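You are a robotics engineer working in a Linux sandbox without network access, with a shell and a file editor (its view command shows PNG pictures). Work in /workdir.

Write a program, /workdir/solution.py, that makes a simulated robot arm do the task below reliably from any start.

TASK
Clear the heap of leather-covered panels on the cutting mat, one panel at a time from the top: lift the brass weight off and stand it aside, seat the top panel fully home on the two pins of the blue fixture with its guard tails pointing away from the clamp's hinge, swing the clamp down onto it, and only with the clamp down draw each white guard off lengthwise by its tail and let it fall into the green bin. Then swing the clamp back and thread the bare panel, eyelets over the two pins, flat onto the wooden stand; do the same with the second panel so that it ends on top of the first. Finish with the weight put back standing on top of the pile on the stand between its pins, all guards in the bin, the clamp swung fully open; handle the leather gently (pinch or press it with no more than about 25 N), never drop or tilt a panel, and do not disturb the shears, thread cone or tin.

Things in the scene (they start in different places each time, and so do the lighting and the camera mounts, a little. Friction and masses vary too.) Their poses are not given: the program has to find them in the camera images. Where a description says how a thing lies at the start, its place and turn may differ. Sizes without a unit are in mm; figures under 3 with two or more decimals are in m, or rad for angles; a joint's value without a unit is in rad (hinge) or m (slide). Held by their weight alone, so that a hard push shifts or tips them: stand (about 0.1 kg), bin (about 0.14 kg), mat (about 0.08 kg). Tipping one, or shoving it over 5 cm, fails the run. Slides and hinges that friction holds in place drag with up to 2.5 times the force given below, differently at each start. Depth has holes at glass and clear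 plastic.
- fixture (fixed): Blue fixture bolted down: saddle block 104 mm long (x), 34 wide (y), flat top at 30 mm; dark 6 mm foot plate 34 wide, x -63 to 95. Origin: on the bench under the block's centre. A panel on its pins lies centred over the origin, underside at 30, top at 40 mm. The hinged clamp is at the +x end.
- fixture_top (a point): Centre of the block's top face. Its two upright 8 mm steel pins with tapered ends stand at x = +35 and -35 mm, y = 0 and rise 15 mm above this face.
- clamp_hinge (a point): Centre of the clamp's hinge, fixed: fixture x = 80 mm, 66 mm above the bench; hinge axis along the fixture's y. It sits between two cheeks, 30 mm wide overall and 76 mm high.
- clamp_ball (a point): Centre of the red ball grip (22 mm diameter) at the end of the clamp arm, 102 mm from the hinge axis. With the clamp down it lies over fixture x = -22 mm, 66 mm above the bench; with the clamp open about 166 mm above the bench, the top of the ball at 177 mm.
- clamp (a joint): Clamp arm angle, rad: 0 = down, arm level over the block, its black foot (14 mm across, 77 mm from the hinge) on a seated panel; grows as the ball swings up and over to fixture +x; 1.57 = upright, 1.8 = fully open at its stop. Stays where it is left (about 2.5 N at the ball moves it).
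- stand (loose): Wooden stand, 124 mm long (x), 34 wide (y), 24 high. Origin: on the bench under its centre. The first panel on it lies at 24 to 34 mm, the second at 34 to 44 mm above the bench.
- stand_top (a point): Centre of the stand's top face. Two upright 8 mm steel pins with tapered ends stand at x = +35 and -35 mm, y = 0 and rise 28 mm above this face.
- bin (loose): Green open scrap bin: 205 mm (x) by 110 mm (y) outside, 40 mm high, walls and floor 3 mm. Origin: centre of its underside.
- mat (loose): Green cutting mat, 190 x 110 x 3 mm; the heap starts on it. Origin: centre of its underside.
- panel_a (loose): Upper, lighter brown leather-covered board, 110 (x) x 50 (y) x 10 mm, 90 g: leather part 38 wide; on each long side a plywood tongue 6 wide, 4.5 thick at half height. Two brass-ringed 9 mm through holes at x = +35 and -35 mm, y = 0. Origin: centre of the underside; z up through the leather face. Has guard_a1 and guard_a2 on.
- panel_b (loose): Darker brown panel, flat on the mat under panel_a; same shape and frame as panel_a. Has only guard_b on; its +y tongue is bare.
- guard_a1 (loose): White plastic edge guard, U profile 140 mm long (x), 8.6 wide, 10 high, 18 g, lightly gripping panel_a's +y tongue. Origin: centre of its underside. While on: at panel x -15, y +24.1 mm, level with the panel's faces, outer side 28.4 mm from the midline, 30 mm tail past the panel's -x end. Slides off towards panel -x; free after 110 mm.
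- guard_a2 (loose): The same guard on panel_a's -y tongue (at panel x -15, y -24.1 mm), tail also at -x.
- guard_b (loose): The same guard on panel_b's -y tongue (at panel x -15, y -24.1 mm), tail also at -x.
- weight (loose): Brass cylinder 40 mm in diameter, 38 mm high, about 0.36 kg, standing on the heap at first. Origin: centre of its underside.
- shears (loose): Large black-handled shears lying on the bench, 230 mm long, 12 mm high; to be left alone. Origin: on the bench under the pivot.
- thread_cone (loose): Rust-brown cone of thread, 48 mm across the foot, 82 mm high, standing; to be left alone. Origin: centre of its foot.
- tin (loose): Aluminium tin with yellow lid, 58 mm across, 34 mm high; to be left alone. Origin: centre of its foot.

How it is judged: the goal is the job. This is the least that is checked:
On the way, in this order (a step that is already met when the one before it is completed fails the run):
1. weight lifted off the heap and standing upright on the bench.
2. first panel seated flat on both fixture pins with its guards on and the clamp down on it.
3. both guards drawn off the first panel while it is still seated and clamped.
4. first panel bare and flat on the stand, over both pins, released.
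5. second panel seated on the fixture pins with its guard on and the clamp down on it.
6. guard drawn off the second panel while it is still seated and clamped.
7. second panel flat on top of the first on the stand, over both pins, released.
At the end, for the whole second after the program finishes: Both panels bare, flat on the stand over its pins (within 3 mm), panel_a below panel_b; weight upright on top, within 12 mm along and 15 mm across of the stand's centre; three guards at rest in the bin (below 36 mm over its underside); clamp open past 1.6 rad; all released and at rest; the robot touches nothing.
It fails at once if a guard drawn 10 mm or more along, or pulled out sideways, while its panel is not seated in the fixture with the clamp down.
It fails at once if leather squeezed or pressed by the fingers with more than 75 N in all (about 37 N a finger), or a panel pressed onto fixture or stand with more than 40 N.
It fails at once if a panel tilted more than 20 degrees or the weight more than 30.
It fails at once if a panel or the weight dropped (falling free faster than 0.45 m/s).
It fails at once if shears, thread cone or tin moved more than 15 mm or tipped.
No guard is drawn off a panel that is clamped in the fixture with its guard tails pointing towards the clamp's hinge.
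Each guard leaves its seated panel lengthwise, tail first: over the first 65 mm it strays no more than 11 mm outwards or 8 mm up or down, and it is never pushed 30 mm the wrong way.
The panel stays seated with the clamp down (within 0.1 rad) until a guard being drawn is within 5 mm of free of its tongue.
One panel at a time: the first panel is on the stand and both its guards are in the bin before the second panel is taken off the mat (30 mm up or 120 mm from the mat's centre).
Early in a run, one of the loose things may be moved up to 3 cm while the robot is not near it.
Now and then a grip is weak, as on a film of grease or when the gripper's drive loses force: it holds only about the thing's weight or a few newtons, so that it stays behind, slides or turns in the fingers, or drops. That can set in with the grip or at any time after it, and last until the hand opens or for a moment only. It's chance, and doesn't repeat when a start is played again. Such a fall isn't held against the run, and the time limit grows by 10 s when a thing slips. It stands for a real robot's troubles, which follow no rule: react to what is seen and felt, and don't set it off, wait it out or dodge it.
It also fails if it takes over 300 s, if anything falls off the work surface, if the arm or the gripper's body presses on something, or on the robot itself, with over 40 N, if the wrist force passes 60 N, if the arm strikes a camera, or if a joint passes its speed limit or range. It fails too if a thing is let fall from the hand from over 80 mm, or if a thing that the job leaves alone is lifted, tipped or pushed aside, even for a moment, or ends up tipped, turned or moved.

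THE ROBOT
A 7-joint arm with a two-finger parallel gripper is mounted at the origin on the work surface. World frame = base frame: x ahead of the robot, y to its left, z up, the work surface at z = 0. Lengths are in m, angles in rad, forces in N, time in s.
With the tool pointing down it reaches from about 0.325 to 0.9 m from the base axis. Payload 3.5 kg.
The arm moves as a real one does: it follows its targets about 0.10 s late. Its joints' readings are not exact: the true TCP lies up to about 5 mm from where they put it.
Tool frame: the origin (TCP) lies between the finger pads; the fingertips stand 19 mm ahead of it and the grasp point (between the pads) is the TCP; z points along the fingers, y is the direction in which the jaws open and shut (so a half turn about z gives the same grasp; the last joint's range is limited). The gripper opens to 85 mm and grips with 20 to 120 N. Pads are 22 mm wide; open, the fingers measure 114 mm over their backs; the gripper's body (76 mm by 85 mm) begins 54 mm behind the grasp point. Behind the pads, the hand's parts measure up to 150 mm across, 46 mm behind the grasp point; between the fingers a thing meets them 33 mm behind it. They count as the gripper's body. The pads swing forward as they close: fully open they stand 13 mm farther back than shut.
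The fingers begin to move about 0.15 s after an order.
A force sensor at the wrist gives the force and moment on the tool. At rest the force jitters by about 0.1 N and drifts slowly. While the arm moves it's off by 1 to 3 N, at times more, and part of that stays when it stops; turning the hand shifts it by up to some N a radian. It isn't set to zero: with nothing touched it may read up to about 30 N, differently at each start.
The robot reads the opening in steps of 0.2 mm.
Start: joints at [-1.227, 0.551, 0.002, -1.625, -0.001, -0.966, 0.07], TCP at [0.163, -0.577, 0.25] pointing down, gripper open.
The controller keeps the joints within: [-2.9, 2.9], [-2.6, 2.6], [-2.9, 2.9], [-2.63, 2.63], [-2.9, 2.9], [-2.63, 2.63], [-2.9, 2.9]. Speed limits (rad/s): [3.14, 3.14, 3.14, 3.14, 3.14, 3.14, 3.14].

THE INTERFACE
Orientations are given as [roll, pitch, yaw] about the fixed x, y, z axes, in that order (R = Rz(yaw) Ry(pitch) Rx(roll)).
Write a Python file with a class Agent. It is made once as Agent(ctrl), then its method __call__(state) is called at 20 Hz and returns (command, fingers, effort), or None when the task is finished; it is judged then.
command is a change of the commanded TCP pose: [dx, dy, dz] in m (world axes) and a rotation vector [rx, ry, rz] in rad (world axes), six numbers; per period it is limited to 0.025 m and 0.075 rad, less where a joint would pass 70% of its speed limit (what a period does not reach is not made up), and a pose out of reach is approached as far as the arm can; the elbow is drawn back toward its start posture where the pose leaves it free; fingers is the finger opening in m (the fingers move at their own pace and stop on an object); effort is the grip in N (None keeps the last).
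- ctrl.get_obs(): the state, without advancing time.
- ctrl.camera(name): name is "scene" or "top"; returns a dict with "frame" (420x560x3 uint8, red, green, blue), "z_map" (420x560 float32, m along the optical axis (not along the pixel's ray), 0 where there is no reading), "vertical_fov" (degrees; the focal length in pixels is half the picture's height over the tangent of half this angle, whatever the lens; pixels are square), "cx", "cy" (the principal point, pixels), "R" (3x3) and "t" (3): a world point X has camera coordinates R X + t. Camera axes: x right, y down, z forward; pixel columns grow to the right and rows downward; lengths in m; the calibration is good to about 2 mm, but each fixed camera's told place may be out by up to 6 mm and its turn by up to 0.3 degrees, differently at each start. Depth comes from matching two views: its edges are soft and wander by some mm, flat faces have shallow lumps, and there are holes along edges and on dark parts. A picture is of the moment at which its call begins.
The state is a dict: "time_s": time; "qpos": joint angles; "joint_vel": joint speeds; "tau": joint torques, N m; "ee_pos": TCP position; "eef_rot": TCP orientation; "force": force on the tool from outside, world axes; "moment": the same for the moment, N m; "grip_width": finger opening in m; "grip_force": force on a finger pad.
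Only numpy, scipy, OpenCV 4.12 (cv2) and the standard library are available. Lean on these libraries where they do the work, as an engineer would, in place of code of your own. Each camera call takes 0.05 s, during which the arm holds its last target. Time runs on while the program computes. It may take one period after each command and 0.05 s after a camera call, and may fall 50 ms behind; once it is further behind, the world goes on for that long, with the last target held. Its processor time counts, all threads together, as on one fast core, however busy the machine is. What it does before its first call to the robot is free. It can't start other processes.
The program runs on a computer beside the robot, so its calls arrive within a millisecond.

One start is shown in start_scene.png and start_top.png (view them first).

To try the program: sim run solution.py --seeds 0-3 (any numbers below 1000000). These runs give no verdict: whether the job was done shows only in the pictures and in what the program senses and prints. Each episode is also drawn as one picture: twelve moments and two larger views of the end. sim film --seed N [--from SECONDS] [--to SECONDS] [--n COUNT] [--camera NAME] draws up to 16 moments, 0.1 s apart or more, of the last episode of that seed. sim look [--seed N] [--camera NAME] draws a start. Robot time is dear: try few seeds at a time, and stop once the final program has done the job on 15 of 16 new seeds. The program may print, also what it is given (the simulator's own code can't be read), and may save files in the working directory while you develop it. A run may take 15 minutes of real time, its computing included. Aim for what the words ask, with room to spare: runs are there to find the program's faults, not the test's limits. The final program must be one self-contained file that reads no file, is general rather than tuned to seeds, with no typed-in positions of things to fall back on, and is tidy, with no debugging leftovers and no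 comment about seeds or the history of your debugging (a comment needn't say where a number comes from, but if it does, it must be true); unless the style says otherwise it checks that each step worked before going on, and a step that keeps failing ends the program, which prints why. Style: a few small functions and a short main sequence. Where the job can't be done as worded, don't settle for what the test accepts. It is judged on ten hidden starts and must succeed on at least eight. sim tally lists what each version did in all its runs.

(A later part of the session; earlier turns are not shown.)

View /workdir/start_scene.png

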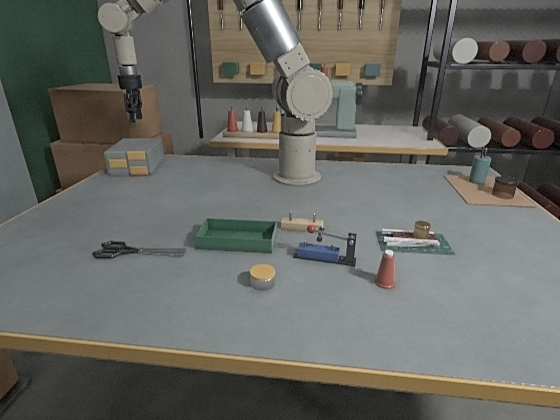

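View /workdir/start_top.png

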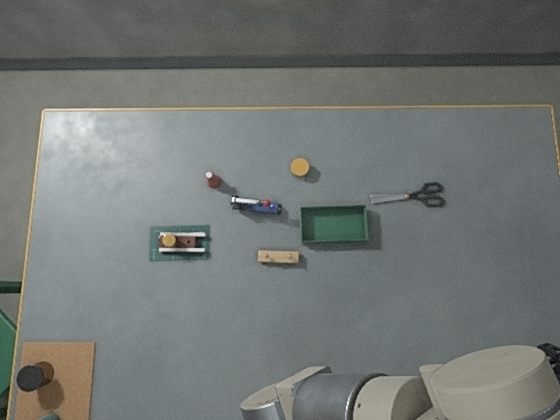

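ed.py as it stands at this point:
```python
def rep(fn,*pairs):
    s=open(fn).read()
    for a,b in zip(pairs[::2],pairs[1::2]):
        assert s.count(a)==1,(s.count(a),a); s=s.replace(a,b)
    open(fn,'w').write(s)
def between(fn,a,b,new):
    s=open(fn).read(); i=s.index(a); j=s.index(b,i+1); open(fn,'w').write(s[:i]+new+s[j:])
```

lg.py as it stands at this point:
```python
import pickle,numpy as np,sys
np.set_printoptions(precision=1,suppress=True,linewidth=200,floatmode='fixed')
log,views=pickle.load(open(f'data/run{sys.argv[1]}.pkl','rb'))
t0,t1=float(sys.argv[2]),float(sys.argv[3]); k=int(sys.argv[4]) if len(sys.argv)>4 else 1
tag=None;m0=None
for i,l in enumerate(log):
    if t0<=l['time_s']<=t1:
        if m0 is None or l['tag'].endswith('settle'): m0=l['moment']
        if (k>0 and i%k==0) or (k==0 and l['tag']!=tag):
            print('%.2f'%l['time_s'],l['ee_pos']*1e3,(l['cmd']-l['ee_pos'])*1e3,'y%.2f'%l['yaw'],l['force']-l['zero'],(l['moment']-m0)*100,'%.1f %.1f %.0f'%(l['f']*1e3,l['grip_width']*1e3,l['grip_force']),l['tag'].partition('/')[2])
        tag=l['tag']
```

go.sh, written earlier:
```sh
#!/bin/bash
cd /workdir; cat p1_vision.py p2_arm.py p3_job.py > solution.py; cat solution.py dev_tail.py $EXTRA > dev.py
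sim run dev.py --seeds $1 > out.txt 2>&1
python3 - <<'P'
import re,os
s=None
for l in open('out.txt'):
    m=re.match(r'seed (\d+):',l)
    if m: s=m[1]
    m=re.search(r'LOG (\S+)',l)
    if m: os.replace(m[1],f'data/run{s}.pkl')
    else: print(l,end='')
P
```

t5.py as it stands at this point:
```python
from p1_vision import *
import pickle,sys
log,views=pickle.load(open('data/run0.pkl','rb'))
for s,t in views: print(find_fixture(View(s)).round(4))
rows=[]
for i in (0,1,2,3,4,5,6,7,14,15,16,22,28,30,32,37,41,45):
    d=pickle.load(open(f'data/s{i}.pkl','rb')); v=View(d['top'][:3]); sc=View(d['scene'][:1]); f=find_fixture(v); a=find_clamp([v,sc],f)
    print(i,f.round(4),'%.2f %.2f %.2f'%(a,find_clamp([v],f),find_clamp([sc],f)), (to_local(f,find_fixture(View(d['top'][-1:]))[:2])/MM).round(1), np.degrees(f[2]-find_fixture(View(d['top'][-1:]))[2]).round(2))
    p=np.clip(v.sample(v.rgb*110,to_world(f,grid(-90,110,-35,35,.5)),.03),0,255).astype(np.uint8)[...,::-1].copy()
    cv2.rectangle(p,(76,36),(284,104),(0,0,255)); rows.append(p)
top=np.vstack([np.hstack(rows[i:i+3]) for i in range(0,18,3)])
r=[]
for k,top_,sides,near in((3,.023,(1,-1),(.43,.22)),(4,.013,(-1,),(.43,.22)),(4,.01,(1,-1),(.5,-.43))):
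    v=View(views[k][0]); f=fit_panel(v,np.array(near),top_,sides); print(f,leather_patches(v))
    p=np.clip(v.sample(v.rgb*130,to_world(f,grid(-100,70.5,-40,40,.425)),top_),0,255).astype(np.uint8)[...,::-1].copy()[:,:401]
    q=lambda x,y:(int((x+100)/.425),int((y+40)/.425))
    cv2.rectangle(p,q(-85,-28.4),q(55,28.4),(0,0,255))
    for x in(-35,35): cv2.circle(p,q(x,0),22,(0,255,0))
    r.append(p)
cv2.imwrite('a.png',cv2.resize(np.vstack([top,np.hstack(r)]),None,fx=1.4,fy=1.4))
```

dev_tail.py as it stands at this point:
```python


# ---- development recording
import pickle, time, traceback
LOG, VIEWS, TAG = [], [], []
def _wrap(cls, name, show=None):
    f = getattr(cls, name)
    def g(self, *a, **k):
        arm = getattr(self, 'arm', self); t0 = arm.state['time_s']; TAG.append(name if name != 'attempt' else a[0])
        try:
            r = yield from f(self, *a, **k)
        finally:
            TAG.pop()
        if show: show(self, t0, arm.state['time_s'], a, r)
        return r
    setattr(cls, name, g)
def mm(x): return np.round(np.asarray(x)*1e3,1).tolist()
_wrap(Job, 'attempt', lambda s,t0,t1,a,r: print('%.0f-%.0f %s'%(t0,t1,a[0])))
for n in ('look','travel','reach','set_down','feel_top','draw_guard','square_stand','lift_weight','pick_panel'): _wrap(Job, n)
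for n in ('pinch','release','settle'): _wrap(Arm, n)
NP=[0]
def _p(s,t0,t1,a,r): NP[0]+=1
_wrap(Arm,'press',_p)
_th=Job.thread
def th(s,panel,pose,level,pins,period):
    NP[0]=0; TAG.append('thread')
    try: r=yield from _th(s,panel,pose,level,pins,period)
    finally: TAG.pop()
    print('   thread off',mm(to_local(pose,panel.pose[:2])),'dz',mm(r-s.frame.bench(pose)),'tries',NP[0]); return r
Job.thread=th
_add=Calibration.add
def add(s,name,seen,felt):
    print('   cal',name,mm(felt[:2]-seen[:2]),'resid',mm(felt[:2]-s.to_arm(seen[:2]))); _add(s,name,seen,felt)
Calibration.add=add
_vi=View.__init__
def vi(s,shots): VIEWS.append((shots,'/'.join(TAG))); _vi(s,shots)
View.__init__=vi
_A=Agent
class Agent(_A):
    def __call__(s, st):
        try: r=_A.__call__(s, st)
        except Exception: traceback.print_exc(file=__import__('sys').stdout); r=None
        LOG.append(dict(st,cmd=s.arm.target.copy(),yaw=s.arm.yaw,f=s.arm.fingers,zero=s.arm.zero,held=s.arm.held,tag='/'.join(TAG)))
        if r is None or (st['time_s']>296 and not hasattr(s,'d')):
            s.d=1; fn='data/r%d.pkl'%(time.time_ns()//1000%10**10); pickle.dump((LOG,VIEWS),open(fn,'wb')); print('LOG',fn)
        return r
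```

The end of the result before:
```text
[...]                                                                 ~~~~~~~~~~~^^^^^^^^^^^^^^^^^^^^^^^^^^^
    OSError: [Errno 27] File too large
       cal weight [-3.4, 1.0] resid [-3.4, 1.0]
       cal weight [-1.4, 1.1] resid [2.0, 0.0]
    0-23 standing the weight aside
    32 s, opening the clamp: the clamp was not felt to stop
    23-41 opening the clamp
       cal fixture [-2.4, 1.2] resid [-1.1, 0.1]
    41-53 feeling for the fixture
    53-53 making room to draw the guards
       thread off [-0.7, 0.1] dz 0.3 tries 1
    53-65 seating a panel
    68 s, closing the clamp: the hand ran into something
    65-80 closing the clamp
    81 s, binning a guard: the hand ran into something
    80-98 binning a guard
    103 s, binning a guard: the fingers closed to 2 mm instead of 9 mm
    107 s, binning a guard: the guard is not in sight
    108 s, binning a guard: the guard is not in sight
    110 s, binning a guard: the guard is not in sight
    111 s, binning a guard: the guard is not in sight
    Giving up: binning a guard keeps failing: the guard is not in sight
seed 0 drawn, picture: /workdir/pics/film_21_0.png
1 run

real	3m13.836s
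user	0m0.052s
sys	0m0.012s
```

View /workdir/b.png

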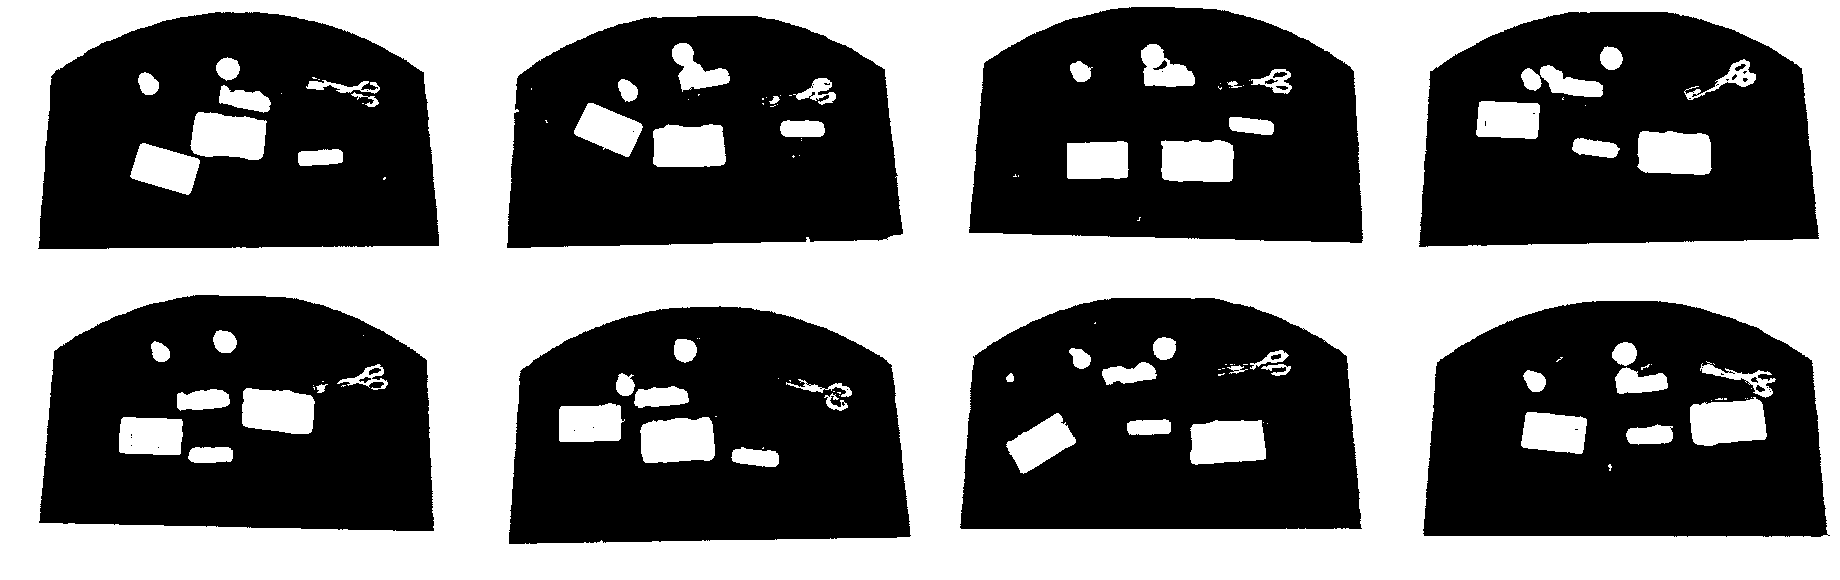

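```bash
cd /workdir; wc -l p?_*.py solution.py; ls -la data/r[0-9]*; python3 - <<'E'
import pickle,glob,os
fn=glob.glob('data/r[0-9]*.pkl')[0]
u=pickle._Unpickler(open(fn,'rb'))
try: u.load()
except Exception as e: print(e)
L=[v for v in u.memo.values() if isinstance(v,list) and len(v)>1000][0]
V=[v for v in u.memo.values() if isinstance(v,tuple) and len(v)==2 and isinstance(v[1],str) and isinstance(v[0],list)]
pickle.dump((L,V),open('data/run0.pkl','wb')); os.remove(fn); print(len(L),[v[1] for v in V])
from ed import *
rep('dev_tail.py',"pickle.dump((LOG,VIEWS),open(fn,'wb')); print('LOG',fn)","pickle.dump(LOG,open(fn,'wb')); [pickle.dump(v,open(fn+'.%03d'%i,'wb')) for i,v in enumerate(VIEWS)]; print('LOG',fn)")
rep('go.sh',"    if m: os.replace(m[1],f'data/run{s}.pkl')","""    if m:
        import pickle,glob
        fs=sorted(glob.glob(m[1]+'*')); d=[pickle.load(open(f,'rb')) for f in fs]; pickle.dump((d[0],d[1:]),open(f'data/run{s}.pkl','wb')); [os.remove(f) for f in fs]""")
E
python3 lg.py 0 27 32.5 3|cut -c1-150; echo; python3 lg.py 0 64.5 68.5 2|cut -c1-150; echo;  python3 lg.py 0 78 82 2|cut -c1-150;  python3 lg.py 0 82 104 0|cut -c1-170
```

```bash
cd /workdir; sim film --seed 0 --from 64 --to 104 --n 16
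```

```text
   396 p1_vision.py
   190 p2_arm.py
    70 p2_arm0.py
   538 p3_job.py
  1124 solution.py
  2318 total
-rw-r--r-- 1 agent agent 67108864 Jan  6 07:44 data/r1490800857.pkl

2185 ['', '', 'standing the weight aside/look', 'standing the weight aside/look', 'standing the weight aside/look', 'standing the weight aside/look', 'opening the clamp/look', 'opening the clamp/look', 'feeling for the fixture/look', 'feeling for the fixture/look', 'closing the clamp/look', 'closing the clamp/look', 'binning a guard/look', 'binning a guard/look', 'binning a guard/look', 'binning a guard/look', 'binning a guard/look', 'binning a guard/look', 'binning a guard/look']
27.00 [636.2 -55.2  91.8] [0.2 0.1 0.7] y-1.77 [-0.0 -0.2  1.4] [0.0 0.0 0.0] 42.0 42.0 0 pinch/settle
27.15 [636.3 -55.2  92.0] [0.1 0.1 0.5] y-1.77 [ 0.2 -0.2  1.3] [0.0 0.0 0.0] 42.0 42.0 0 pinch/settle
27.30 [636.3 -55.2  92.0] [0.1 0.1 0.5] y-1.77 [ 0.1  0.0 -0.0] [-0.6 -0.3 -0.1] 38.1 42.0 0 pinch
27.45 [636.3 -55.2  92.0] [0.1 0.1 0.5] y-1.77 [-0.0  0.0 -0.0] [-0.0 -0.4  0.2] 34.2 39.5 0 pinch
27.60 [636.3 -55.2  92.0] [0.1 0.1 0.5] y-1.77 [ 0.0 -0.0  0.0] [ 0.4 -0.2  0.0] 30.3 35.5 0 pinch
27.75 [636.3 -55.2  92.0] [0.1 0.1 0.5] y-1.77 [-0.0  0.0  0.0] [ 0.3  0.3 -0.1] 26.4 31.7 0 pinch
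27.90 [636.3 -55.2  92.0] [0.1 0.1 0.5] y-1.77 [-0.0 -0.0  0.0] [-0.4 -0.8 -0.3] 22.5 27.7 0 pinch
28.05 [635.6 -55.1  91.9] [ 0.6 -0.0  0.6] y-1.77 [-2.1  0.5  0.8] [ 7.8 32.2 -0.1] 25.2 23.9 1 pinch
28.20 [636.2 -55.1  92.0] [-1.4  0.3  0.5] y-1.77 [ 0.1  0.1 -0.4] [-0.1 13.9 -0.1] 25.2 25.0 1 pinch
28.35 [635.2 -55.1  92.2] [-0.4  0.3  0.3] y-1.77 [-0.2  0.2  0.0] [ 0.8  1.6 -0.1] 21.3 25.2 0 pinch
28.50 [634.8 -55.2  92.1] [-0.1  0.4  0.3] y-1.77 [-0.4  0.0  0.1] [ 1.2  6.7 -1.1] 17.4 22.7 0 pinch
28.65 [634.5 -55.1  92.2] [0.0 0.4 0.2] y-1.77 [-1.5  0.2  3.9] [ 4.0 35.4 -0.7] 15.0 20.2 21 pinch
28.80 [634.5 -55.1  92.2] [0.1 0.9 2.5] y-1.77 [-0.8 -0.3  2.9] [-7.6 21.9 -1.4] 15.0 20.2 21 
28.95 [634.4 -55.0  93.1] [ 0.8  3.3 10.4] y-1.77 [ 2.3 -2.0 -6.7] [-44.5 -43.2   0.6] 15.0 20.2 20 
29.10 [634.7 -53.4 102.8] [ 2.3  6.8 13.4] y-1.77 [ 2.6 -4.6 -6.1] [-98.6 -41.9   0.8] 15.0 20.2 20 
29.25 [635.6 -49.2 116.4] [ 2.9  9.1 11.8] y-1.77 [-0.9 -7.0 -4.9] [-133.4   10.1    1.6] 15.0 20.2 20 
29.40 [636.7 -43.6 128.7] [ 3.5 11.4 10.7] y-1.77 [-2.0 -8.4 -3.4] [-157.3   27.1    1.8] 15.0 20.2 20 
29.55 [638.1 -36.4 140.0] [ 4.1 13.5  9.2] y-1.77 [-2.5 -9.0 -2.2] [-184.9   45.3    1.6] 15.0 20.2 20 
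29.70 [639.8 -27.9 150.2] [ 4.6 15.5  7.6] y-1.77 [ -2.9 -10.4   0.0] [-216.8   63.8   -1.2] 15.0 20.2 20 
29.85 [641.7 -18.1 159.2] [ 4.8 17.2  5.9] y-1.77 [ -3.7 -10.6   2.1] [-220.7   82.9    0.3] 15.0 20.2 20 
30.00 [643.8  -7.1 166.9] [ 4.8 18.7  3.8] y-1.77 [ -5.1 -11.6   5.0] [-234.7   98.3    1.0] 15.0 20.2 20 
30.15 [646.1   4.9 173.1] [ 4.5 19.6  1.8] y-1.77 [ -5.9 -11.5  10.0] [-242.2  115.6    2.6] 15.0 20.2 21 
30.30 [648.6  18.2 177.8] [ 3.9 18.6 -0.4] y-1.77 [ -5.2 -10.6  13.2] [-227.0  112.2   -0.3] 15.0 20.2 21 
30.45 [651.1  31.5 180.7] [ 2.5 13.3 -2.0] y-1.77 [-4.8 -8.6 12.5] [-182.1  108.3   -2.0] 15.0 20.2 21 
30.60 [652.8  40.8 181.9] [ 1.5  8.9 -2.5] y-1.77 [-2.8 -6.6  9.8] [-146.4   62.9   -1.3] 15.0 20.2 20 
30.75 [653.8  46.4 182.3] [ 1.3  7.1 -2.8] y-1.77 [-2.3 -5.9  6.8] [-134.8   35.1   -0.5] 15.0 20.2 20 
30.90 [654.6  50.1 182.3] [ 1.3  7.1 -2.9] y-1.77 [-1.9 -6.1  7.2] [-130.6   39.6    0.6] 15.0 20.2 19 
31.05 [655.3  54.0 182.2] [ 1.3  7.0 -3.0] y-1.77 [-2.0 -5.6  7.3] [-124.2   41.5    0.7] 15.0 20.2 19 
31.20 [656.1  58.0 182.0] [ 1.3  6.8 -3.2] y-1.77 [-1.8 -5.3  7.3] [-117.9   36.4    0.4] 15.0 20.1 19 
31.35 [656.8  61.9 181.7] [ 1.3  6.6 -3.4] y-1.77 [-1.8 -5.2  6.0] [-112.9   39.5    0.7] 15.0 20.1 19 
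31.50 [657.6  65.8 181.1] [ 1.3  6.4 -3.4] y-1.77 [-2.3 -4.4  7.9] [-104.7   43.1    0.3] 15.0 20.1 20 
31.65 [658.3  69.7 180.4] [ 1.3  6.3 -3.5] y-1.77 [-2.0 -4.3  7.6] [-99.4  43.4  -0.3] 15.0 20.1 20 
31.80 [659.0  73.6 179.6] [ 1.2  6.1 -3.7] y-1.77 [-1.6 -4.3  7.0] [-95.8  35.8   0.5] 15.0 20.1 20 
31.95 [659.7  77.1 178.7] [ 1.2  6.1 -3.8] y-1.77 [-2.2 -6.3  8.4] [-143.5   41.1    0.8] 15.0 19.9 20 
32.10 [659.8  77.6 178.4] [ 0.1  0.4 -0.3] y-1.77 [-3.2 -8.8 10.9] [-198.3   68.3   -1.8] 15.0 19.9 19 release
32.25 [659.7  77.4 178.8] [ 0.0 -0.2 -0.2] y-1.77 [ 1.0 -2.4 -4.9] [-47.1 -19.1  -0.3] 31.9 19.7 20 release
32.40 [659.5  77.8 179.0] [ 0.3 -0.6 -0.4] y-1.77 [-0.3  0.4 -0.0] [1.8 1.9 0.2] 31.9 25.6 0 release

64.51 [637.3 -40.6  46.0] [-0.1 -0.0 -0.0] y1.38 [-2.4  0.3  7.5] [0.0 0.0 0.0] 49.8 55.4 22 thread/release
64.61 [637.3 -40.6  46.0] [ 0.0 -0.0 -0.0] y1.38 [-2.3 -0.1  6.0] [-7.8 -0.5  0.3] 64.4 55.4 22 thread/release
64.71 [637.3 -40.6  46.0] [-0.0 -0.0 -0.0] y1.38 [-3.5  0.0  7.3] [-3.9 23.2  0.7] 64.4 55.4 22 thread/release
64.81 [637.9 -40.4  45.6] [-0.6 -0.2  0.3] y1.38 [0.2 0.0 1.5] [ -0.6 -39.8  -3.2] 64.4 61.1 0 thread/release
64.91 [638.0 -40.1  45.5] [-0.7 -0.5  2.3] y1.38 [0.2 0.1 1.1] [ -1.3 -40.7  -2.8] 42.0 64.4 0 reach/travel
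65.01 [637.5 -40.4  45.6] [-0.2 -0.2 11.9] y1.38 [ 0.1 -0.1  0.9] [ -2.4 -41.8  -2.6] 42.0 64.4 0 reach/travel
65.11 [636.7 -40.5  49.7] [ 0.6 -0.1 27.6] y1.38 [ 2.2 -0.9 -2.0] [-15.6 -67.4  -2.4] 42.0 55.0 27 reach/travel
65.21 [635.8 -40.5  65.1] [ 1.5 -0.1 36.6] y1.38 [-1.0 -0.2 -0.8] [ -1.3 -35.0  -2.9] 42.0 55.0 27 reach/travel
65.31 [636.4 -40.6  89.5] [ 0.9 -0.0 37.0] y1.38 [ 0.9 -0.6  0.8] [ -1.8 -41.9  -2.3] 42.0 55.0 27 reach/travel
65.41 [637.1 -41.0 115.7] [ 0.2  0.4 35.5] y1.38 [ 0.5 -0.2 -1.1] [ -1.8 -41.0  -2.5] 42.0 55.0 27 reach/travel
65.51 [637.0 -40.9 140.9] [ 0.3  0.3 33.3] y1.38 [ 0.8 -0.6  0.4] [ -0.9 -39.1  -3.3] 42.0 55.0 27 reach/travel
65.61 [637.0 -40.9 165.3] [ 0.3  0.3 23.9] y1.38 [-0.7 -1.0  1.1] [ -1.1 -37.7  -3.1] 42.0 55.0 27 reach/travel
65.71 [637.8 -40.9 185.6] [-0.5  0.4  8.6] y1.38 [0.0 0.3 1.3] [ -1.6 -38.7  -2.8] 42.0 55.0 27 reach/travel
65.81 [638.2 -40.8 195.5] [-0.8  0.7 -0.7] y1.38 [0.6 0.1 1.9] [ -2.6 -40.1  -2.4] 42.0 55.0 27 reach/travel
65.91 [636.8 -40.4 194.9] [1.8 6.9 3.8] y1.38 [-0.1  0.2 -0.3] [ -2.3 -39.2  -2.8] 42.0 55.0 27 reach/travel
66.01 [636.1 -39.0 194.9] [ 6.1 23.7 18.3] y1.38 [-0.1 -1.2 -0.9] [-13.4 -38.4  -2.8] 42.0 55.0 27 reach/travel
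66.11 [637.7 -27.2 202.2] [11.0 45.0 17.9] y1.38 [-0.4 -2.1 -2.3] [-18.3 -32.7  -2.7] 42.0 55.0 27 reach/travel
66.21 [646.2  -0.6 218.3] [ 8.5 48.7  1.7] y1.38 [-1.2 -2.9  2.0] [-15.8 -40.7  -2.1] 42.0 55.0 27 reach/travel
66.31 [653.3  35.9 221.8] [ 4.3 27.1 -1.7] y1.38 [-0.3  1.9 -0.1] [ 10.3 -40.9  -1.8] 42.0 55.0 26 reach/travel
66.41 [656.4  61.7 219.9] [1.7 4.1 0.2] y1.38 [ 0.1  3.1 -0.9] [ 19.5 -42.2  -3.3] 42.0 55.0 26 reach/travel
66.51 [657.5  67.8 219.1] [ 0.6 -2.0  1.0] y1.38 [ 0.0  0.9 -0.4] [  7.0 -41.1  -2.4] 42.0 55.0 26 reach
66.61 [657.6  65.8 219.4] [0.5 0.0 0.7] y1.38 [ 0.1 -0.4 -0.1] [ -5.9 -39.5  -2.7] 42.0 55.0 26 reach
66.71 [657.7  65.7 219.3] [0.4 0.2 0.7] y1.38 [ 0.0 -0.0 -0.0] [ -1.0 -39.9  -2.4] 42.0 55.0 26 reach
66.81 [657.8  65.3 219.5] [0.3 0.5 0.6] y1.38 [ 0.1  0.1 -0.1] [ -2.9 -40.5  -3.3] 42.0 55.0 26 reach
66.91 [657.9  65.5 219.5] [0.3 0.3 0.6] y1.38 [-0.0  0.2 -0.2] [ -1.0 -39.7  -2.3] 42.0 55.0 26 reach
67.01 [657.9  65.2 219.5] [0.2 0.6 0.6] y1.38 [-0.0 -0.1 -0.1] [ -2.9 -39.1  -3.5] 42.0 55.0 26 reach
67.11 [658.0  65.2 219.6] [0.2 0.6 0.5] y1.38 [ 0.1  0.1 -0.2] [ -1.4 -39.5  -3.1] 42.0 55.0 26 reach
67.21 [658.0  65.2 219.6] [0.2 0.7 0.5] y1.38 [ 0.0  0.1 -0.2] [ -1.6 -39.1  -3.1] 42.0 55.0 26 reach
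67.31 [658.0  65.2 219.6] [0.2 0.6 0.5] y1.38 [-0.0 -0.0 -0.1] [ -1.9 -38.9  -2.1] 42.0 55.0 26 reach
67.41 [658.0  65.3 219.6] [0.2 0.5 0.5] y1.38 [-0.1  0.0 -0.1] [ -2.0 -39.2  -3.2] 42.0 55.0 26 reach
67.51 [658.0  65.5 219.6] [0.2 0.3 0.5] y1.38 [-0.1  0.0 -0.3] [ -1.4 -39.3  -2.7] 42.0 55.0 26 reach
67.61 [658.0  65.6 219.6] [0.2 0.2 0.5] y1.38 [-0.1  0.0 -0.1] [ -1.6 -39.5  -2.4] 42.0 55.0 26 reach
67.71 [657.9  65.7 219.6] [ 0.2  0.1 -4.1] y1.38 [-0.1  0.0 -0.2] [ -1.9 -39.8  -2.5] 42.0 55.0 26 reach
67.81 [659.1  65.8 219.2] [ -1.0  -0.0 -17.3] y1.38 [ 0.2 -0.1  0.5] [ -1.5 -38.9  -2.7] 42.0 55.0 26 reach
67.91 [660.0  65.9 210.7] [ -1.9  -0.1 -22.3] y1.38 [ 0.3 -0.1  0.6] [ -2.2 -41.3  -2.2] 42.0 55.0 26 reach
68.01 [657.8  65.9 193.7] [ 0.4 -0.0 -9.9] y1.38 [-1.0  0.3  5.7] [  7.8 -45.9  -1.9] 42.0 55.0 27 reach
68.11 [657.9  65.6 189.2] [ 0.1  0.1 -2.2] y1.38 [-11.6   2.6  40.6] [ 45.9 208.6  -3.0] 42.0 55.0 36 release
68.21 [657.5  65.6 187.5] [ 0.4 -0.0  2.9] y1.38 [-8.9  3.1 25.7] [ 61.6 139.9  -3.5] 42.0 55.0 32 release
68.31 [657.3  65.6 188.0] [ 0.7 -0.0  2.3] y1.38 [-3.2  2.0  6.6] [37.3 12.6 -4.0] 67.0 55.0 31 release
68.41 [657.3  65.5 188.2] [0.6 0.1 2.1] y1.38 [-0.5  0.5  3.3] [  8.6 -25.3  -3.5] 67.0 55.0 30 release

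78.01 [634.2 -55.6  97.7] [-1.3 -0.2 -7.9] y1.38 [ 0.3 -0.8  6.1] [0.0 0.0 0.0] 15.0 20.4 21 
78.11 [634.0 -57.1  92.1] [-1.1  0.6 -5.7] y1.38 [ 0.1 -0.5  6.1] [-2.4  1.6  0.2] 15.0 20.4 21 
78.21 [633.8 -57.9  88.1] [-1.1  1.1 -4.2] y1.38 [ 0.2 -0.4  5.3] [-0.7  5.1 -0.3] 15.0 20.4 21 
78.31 [633.7 -58.4  85.2] [-1.0  1.4 -3.1] y1.38 [-0.0 -0.7  5.4] [-4.2  8.0  0.3] 15.0 20.4 21 
78.41 [633.6 -58.8  83.1] [-1.0  1.6 -2.4] y1.38 [ 0.0 -0.5  5.8] [-5.6 10.0 -0.0] 15.0 20.4 21 
78.51 [633.6 -59.0  81.6] [-0.9  1.6 -2.0] y1.38 [-0.1 -0.8  5.7] [-4.7 10.3  0.2] 15.0 20.4 21 
78.61 [633.6 -59.1  80.5] [-0.9  1.7 -1.9] y1.38 [-0.2 -0.6  5.7] [-1.9 13.0  0.8] 15.0 20.4 21 
78.71 [633.5 -59.2  79.4] [-0.9  1.7 -2.0] y1.38 [-0.2 -0.3  5.6] [ 1.6 14.3  1.4] 15.0 20.4 21 
78.81 [633.5 -59.4  78.3] [-0.9  1.8 -2.0] y1.38 [-0.1 -0.2  5.6] [ 3.3 13.9  0.4] 15.0 20.4 21 
78.91 [633.5 -59.5  77.1] [-0.9  1.9 -1.9] y1.38 [-0.2  0.1  5.4] [ 7.1 14.0  0.8] 15.0 20.4 21 
79.01 [633.5 -59.6  76.0] [-0.9  1.9 -1.9] y1.38 [-0.3  0.2  5.6] [10.1 13.5  1.1] 15.0 20.4 21 
79.11 [633.5 -59.7  74.8] [-0.9  2.0 -1.9] y1.38 [-0.2  0.5  5.4] [13.9 14.4  0.8] 15.0 20.4 21 
79.21 [633.5 -59.8  73.7] [-0.9  2.1 -1.9] y1.38 [-0.4  0.7  5.4] [17.1 14.3  1.7] 15.0 20.4 21 
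79.31 [633.4 -59.8  72.5] [-0.8  2.1 -1.8] y1.38 [-0.0  0.6  5.4] [19.8 13.8  1.7] 15.0 20.4 21 
79.41 [633.4 -59.9  71.4] [-0.8  2.2 -1.9] y1.38 [-0.1  0.4  5.4] [16.6 15.9  0.8] 15.0 20.4 21 
79.51 [633.4 -59.9  70.3] [-0.8  2.2 -1.9] y1.38 [-0.2  0.5  5.6] [16.4 14.4  1.1] 15.0 20.4 21 
79.61 [633.4 -59.9  69.2] [-0.8  2.3 -1.9] y1.38 [-0.3  0.4  5.4] [14.9 15.7  0.9] 15.0 20.4 21 
79.71 [633.4 -59.9  68.1] [-0.8  2.4 -1.8] y1.38 [-0.3  0.2  5.2] [12.9 15.9  0.4] 15.0 20.4 21 
79.81 [633.4 -60.0  67.2] [-0.7  2.1 -1.4] y1.38 [-1.5  1.0 11.7] [30.2 41.9  1.5] 15.0 20.4 21 release
79.91 [633.5 -60.0  67.0] [-0.1  0.3 -0.0] y1.38 [-2.4  2.0 16.8] [46.2 55.2  1.2] 15.0 20.4 21 release
80.01 [633.5 -60.0  67.1] [-0.0  0.0  0.2] y1.38 [-2.6  2.9 14.6] [64.9 59.8 -0.6] 36.4 20.4 21 release
80.11 [633.5 -60.1  67.1] [-0.0  0.1  0.1] y1.38 [-2.6  4.9 12.4] [103.3  57.3  -0.1] 36.4 20.4 21 release
80.21 [633.3 -60.6  66.5] [0.2 0.6 0.7] y1.38 [-1.0 -0.2  0.6] [-0.3 16.5 -0.0] 36.4 26.4 0 release
80.31 [633.2 -61.2  66.3] [0.2 1.3 1.8] y1.38 [0.2 0.1 0.3] [ 0.8  7.7 -0.1] 19.6 36.3 0 draw_guard/reach/travel
80.41 [633.0 -60.7  66.1] [ 0.4  0.7 12.7] y1.38 [ 0.5  0.1 -0.3] [3.2 6.9 0.7] 19.6 36.5 0 draw_guard/reach/travel
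80.51 [631.1 -60.8  69.9] [ 2.4  0.8 29.4] y1.38 [-0.2 -0.4 -1.9] [0.1 9.4 0.4] 19.6 30.6 0 draw_guard/reach/travel
80.61 [633.2 -60.4  87.0] [ 0.2  0.5 29.3] y1.38 [ 4.1  2.9 -8.4] [  53.2 -104.2   -1.5] 19.6 20.2 20 draw_guard/reach/travel
80.71 [633.9 -57.8 108.6] [-0.5 -2.2 12.2] y1.38 [ 1.2  9.1 -8.6] [179.5  -6.0   0.1] 19.6 20.2 20 draw_guard/reach/travel
80.81 [634.4 -55.2 120.2] [ -5.5 -10.5   0.6] y1.38 [  1.3  12.4 -10.4] [236.4  -6.3  -1.6] 19.6 20.2 20 draw_guard/reach/travel
80.91 [634.3 -55.1 121.2] [-21.6 -31.4  -0.4] y1.38 [ 5.3 16.3 -5.7] [321.4 -83.0  -2.8] 19.6 20.2 20 draw_guard/reach/travel
81.01 [631.1 -65.0 121.8] [-15.1 -16.8  -1.0] y1.38 [17.5  2.7 -1.9] [  15.2 -220.1   -7.9] 19.6 19.9 3 release
81.11 [612.7 -90.3 123.3] [13.2 22.5 -2.2] y1.38 [-2.2 -5.7  0.5] [-41.4  23.2  -0.4] 19.6 19.7 0 release
81.21 [621.7 -76.2 123.3] [11.3 18.4 -2.1] y1.38 [ 0.2  0.7 -0.2] [3.2 8.7 0.0] 19.6 19.7 0 release
81.31 [633.0 -62.3 122.3] [ 0.7  5.6 -1.1] y1.38 [ 2.8 -5.5  1.6] [-159.4   32.9    3.5] 31.7 19.7 6 release
81.41 [633.3 -61.4 121.9] [ 0.5  4.7 -0.7] y1.38 [ -4.5 -14.5  10.9] [-285.5   94.1    5.6] 31.7 19.7 11 release
81.51 [634.1 -57.9 121.2] [-0.4  1.2 -0.0] y1.38 [ 0.1  0.6 -0.0] [8.2 7.5 0.3] 31.7 25.6 0 release
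81.61 [634.7 -53.5 120.6] [-1.0 -3.2  3.3] y1.38 [0.1 0.9 0.2] [8.4 6.6 0.4] 31.7 31.7 0 
81.71 [634.1 -54.8 120.8] [-0.3 -1.9 11.1] y1.38 [ 0.0 -0.3 -0.6] [-1.4  8.7  0.1] 31.7 31.7 0 
81.81 [633.0 -54.4 125.9] [ 0.8 -2.3 14.6] y1.38 [-0.1  0.3 -0.9] [ 3.7 10.8 -0.0] 31.7 31.7 0 
81.91 [634.0 -55.6 136.0] [-0.2 -1.1 12.5] y1.38 [ 0.1 -0.4 -0.8] [0.3 8.3 0.4] 31.7 31.7 0 
82.01 [634.4 -56.1 145.4] [-0.6 -0.6  5.8] y1.38 [-0.2  0.1 -0.2] [0.0 0.0 0.0] 31.7 31.7 0 
82.06 [634.5 -56.5 149.1] [-0.8 -0.2  3.0] y1.38 [-0.1 -0.5  0.1] [-1.4  0.1  0.1] 31.7 31.7 0 look/travel
84.41 [ 248.2 -499.0  206.1] [ 1.8 -1.0  0.6] y1.19 [-1.1 -0.2 -0.2] [-7.1  7.8  0.4] 31.7 31.7 0 look
84.51 [ 249.6 -499.3  206.3] [ 0.5 -0.5  0.3] y1.19 [-0.3  0.3  0.3] [-2.2  1.9  0.3] 25.3 31.7 0 reach/travel
87.41 [713.5 193.7  61.6] [ 4.0 -0.7  4.2] y2.00 [ 1.6 -0.4 -0.9] [  8.4 -13.4   2.5] 25.3 25.2 0 reach
88.56 [717.4 192.9  20.8] [ 0.1  0.1 -0.2] y2.00 [0.1 0.6 1.3] [0.0 0.0 0.0] 25.3 25.2 0 pinch/settle
89.36 [717.4 192.9  20.0] [0.1 0.1 0.5] y2.00 [0.0 0.0 0.0] [-0.9  0.5  0.2] 24.0 25.2 0 pinch
90.36 [717.4 192.9  20.1] [0.1 0.1 0.8] y2.00 [-0.1 -0.1  0.1] [-1.6  1.1  1.4] 2.3 7.4 40 travel
93.01 [546.6  24.9 116.9] [-2.0  0.0 -4.2] y1.48 [-1.8 -0.0 -0.1] [-13.1  10.9  -1.3] 2.3 7.4 40 
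94.16 [544.1  24.9  36.9] [ 0.4  0.0 -1.4] y1.48 [-1.1  0.3 -0.5] [-7.9  4.6 -1.7] 2.3 7.4 40 release
94.61 [544.4  24.9  36.6] [-0.3 -0.0  0.5] y1.48 [-1.2  0.3 -0.1] [-8.3  5.0 -2.1] 15.4 15.5 0 look/travel
97.31 [328.8 448.8 205.1] [1.2 1.2 1.5] y1.48 [-1.8  1.2  0.1] [-1.8  8.5 -2.4] 15.4 15.5 0 look
98.11 [330.0 450.1 206.2] [ 0.1 -0.2 -0.1] y1.47 [-1.1  0.4 -0.2] [-7.9  5.4 -2.1] 19.6 15.5 0 draw_guard/reach/travel
100.36 [ 644.9 -112.2  106.8] [3.3 1.5 2.4] y1.38 [-0.4  0.4 -0.3] [-9.7 -0.4 -1.9] 19.6 19.7 0 draw_guard/reach
101.66 [ 647.9 -110.8   50.6] [ 0.3  0.1 -0.5] y1.38 [ 0.7 -0.5  0.9] [0.0 0.0 0.0] 19.6 19.7 0 draw_guard/pinch/settle
101.91 [ 648.2 -110.9   50.1] [0.1 0.2 0.1] y1.38 [-0.0  0.1  0.0] [ 0.2 -0.4 -0.0] 18.3 19.7 0 draw_guard/pinch
102.91 [ 648.2 -110.9   50.0] [0.1 0.1 0.1] y1.38 [ 0.0  0.1 -0.0] [-0.5  0.0 -0.7] 1.6 1.5 0 release
103.36 [ 648.0 -111.0   49.9] [0.1 0.1 0.8] y1.38 [-0.0  0.1  0.0] [ 0.3  0.7 -0.5] 13.5 13.2 0 
103.86 [ 648.8 -111.3   78.3] [-0.7  0.4  2.0] y1.38 [0.1 0.2 0.7] [ 0.2  1.1 -0.1] 13.5 13.6 0 look/travel
```

```text
picture: /workdir/pics/part_0_0.png
```

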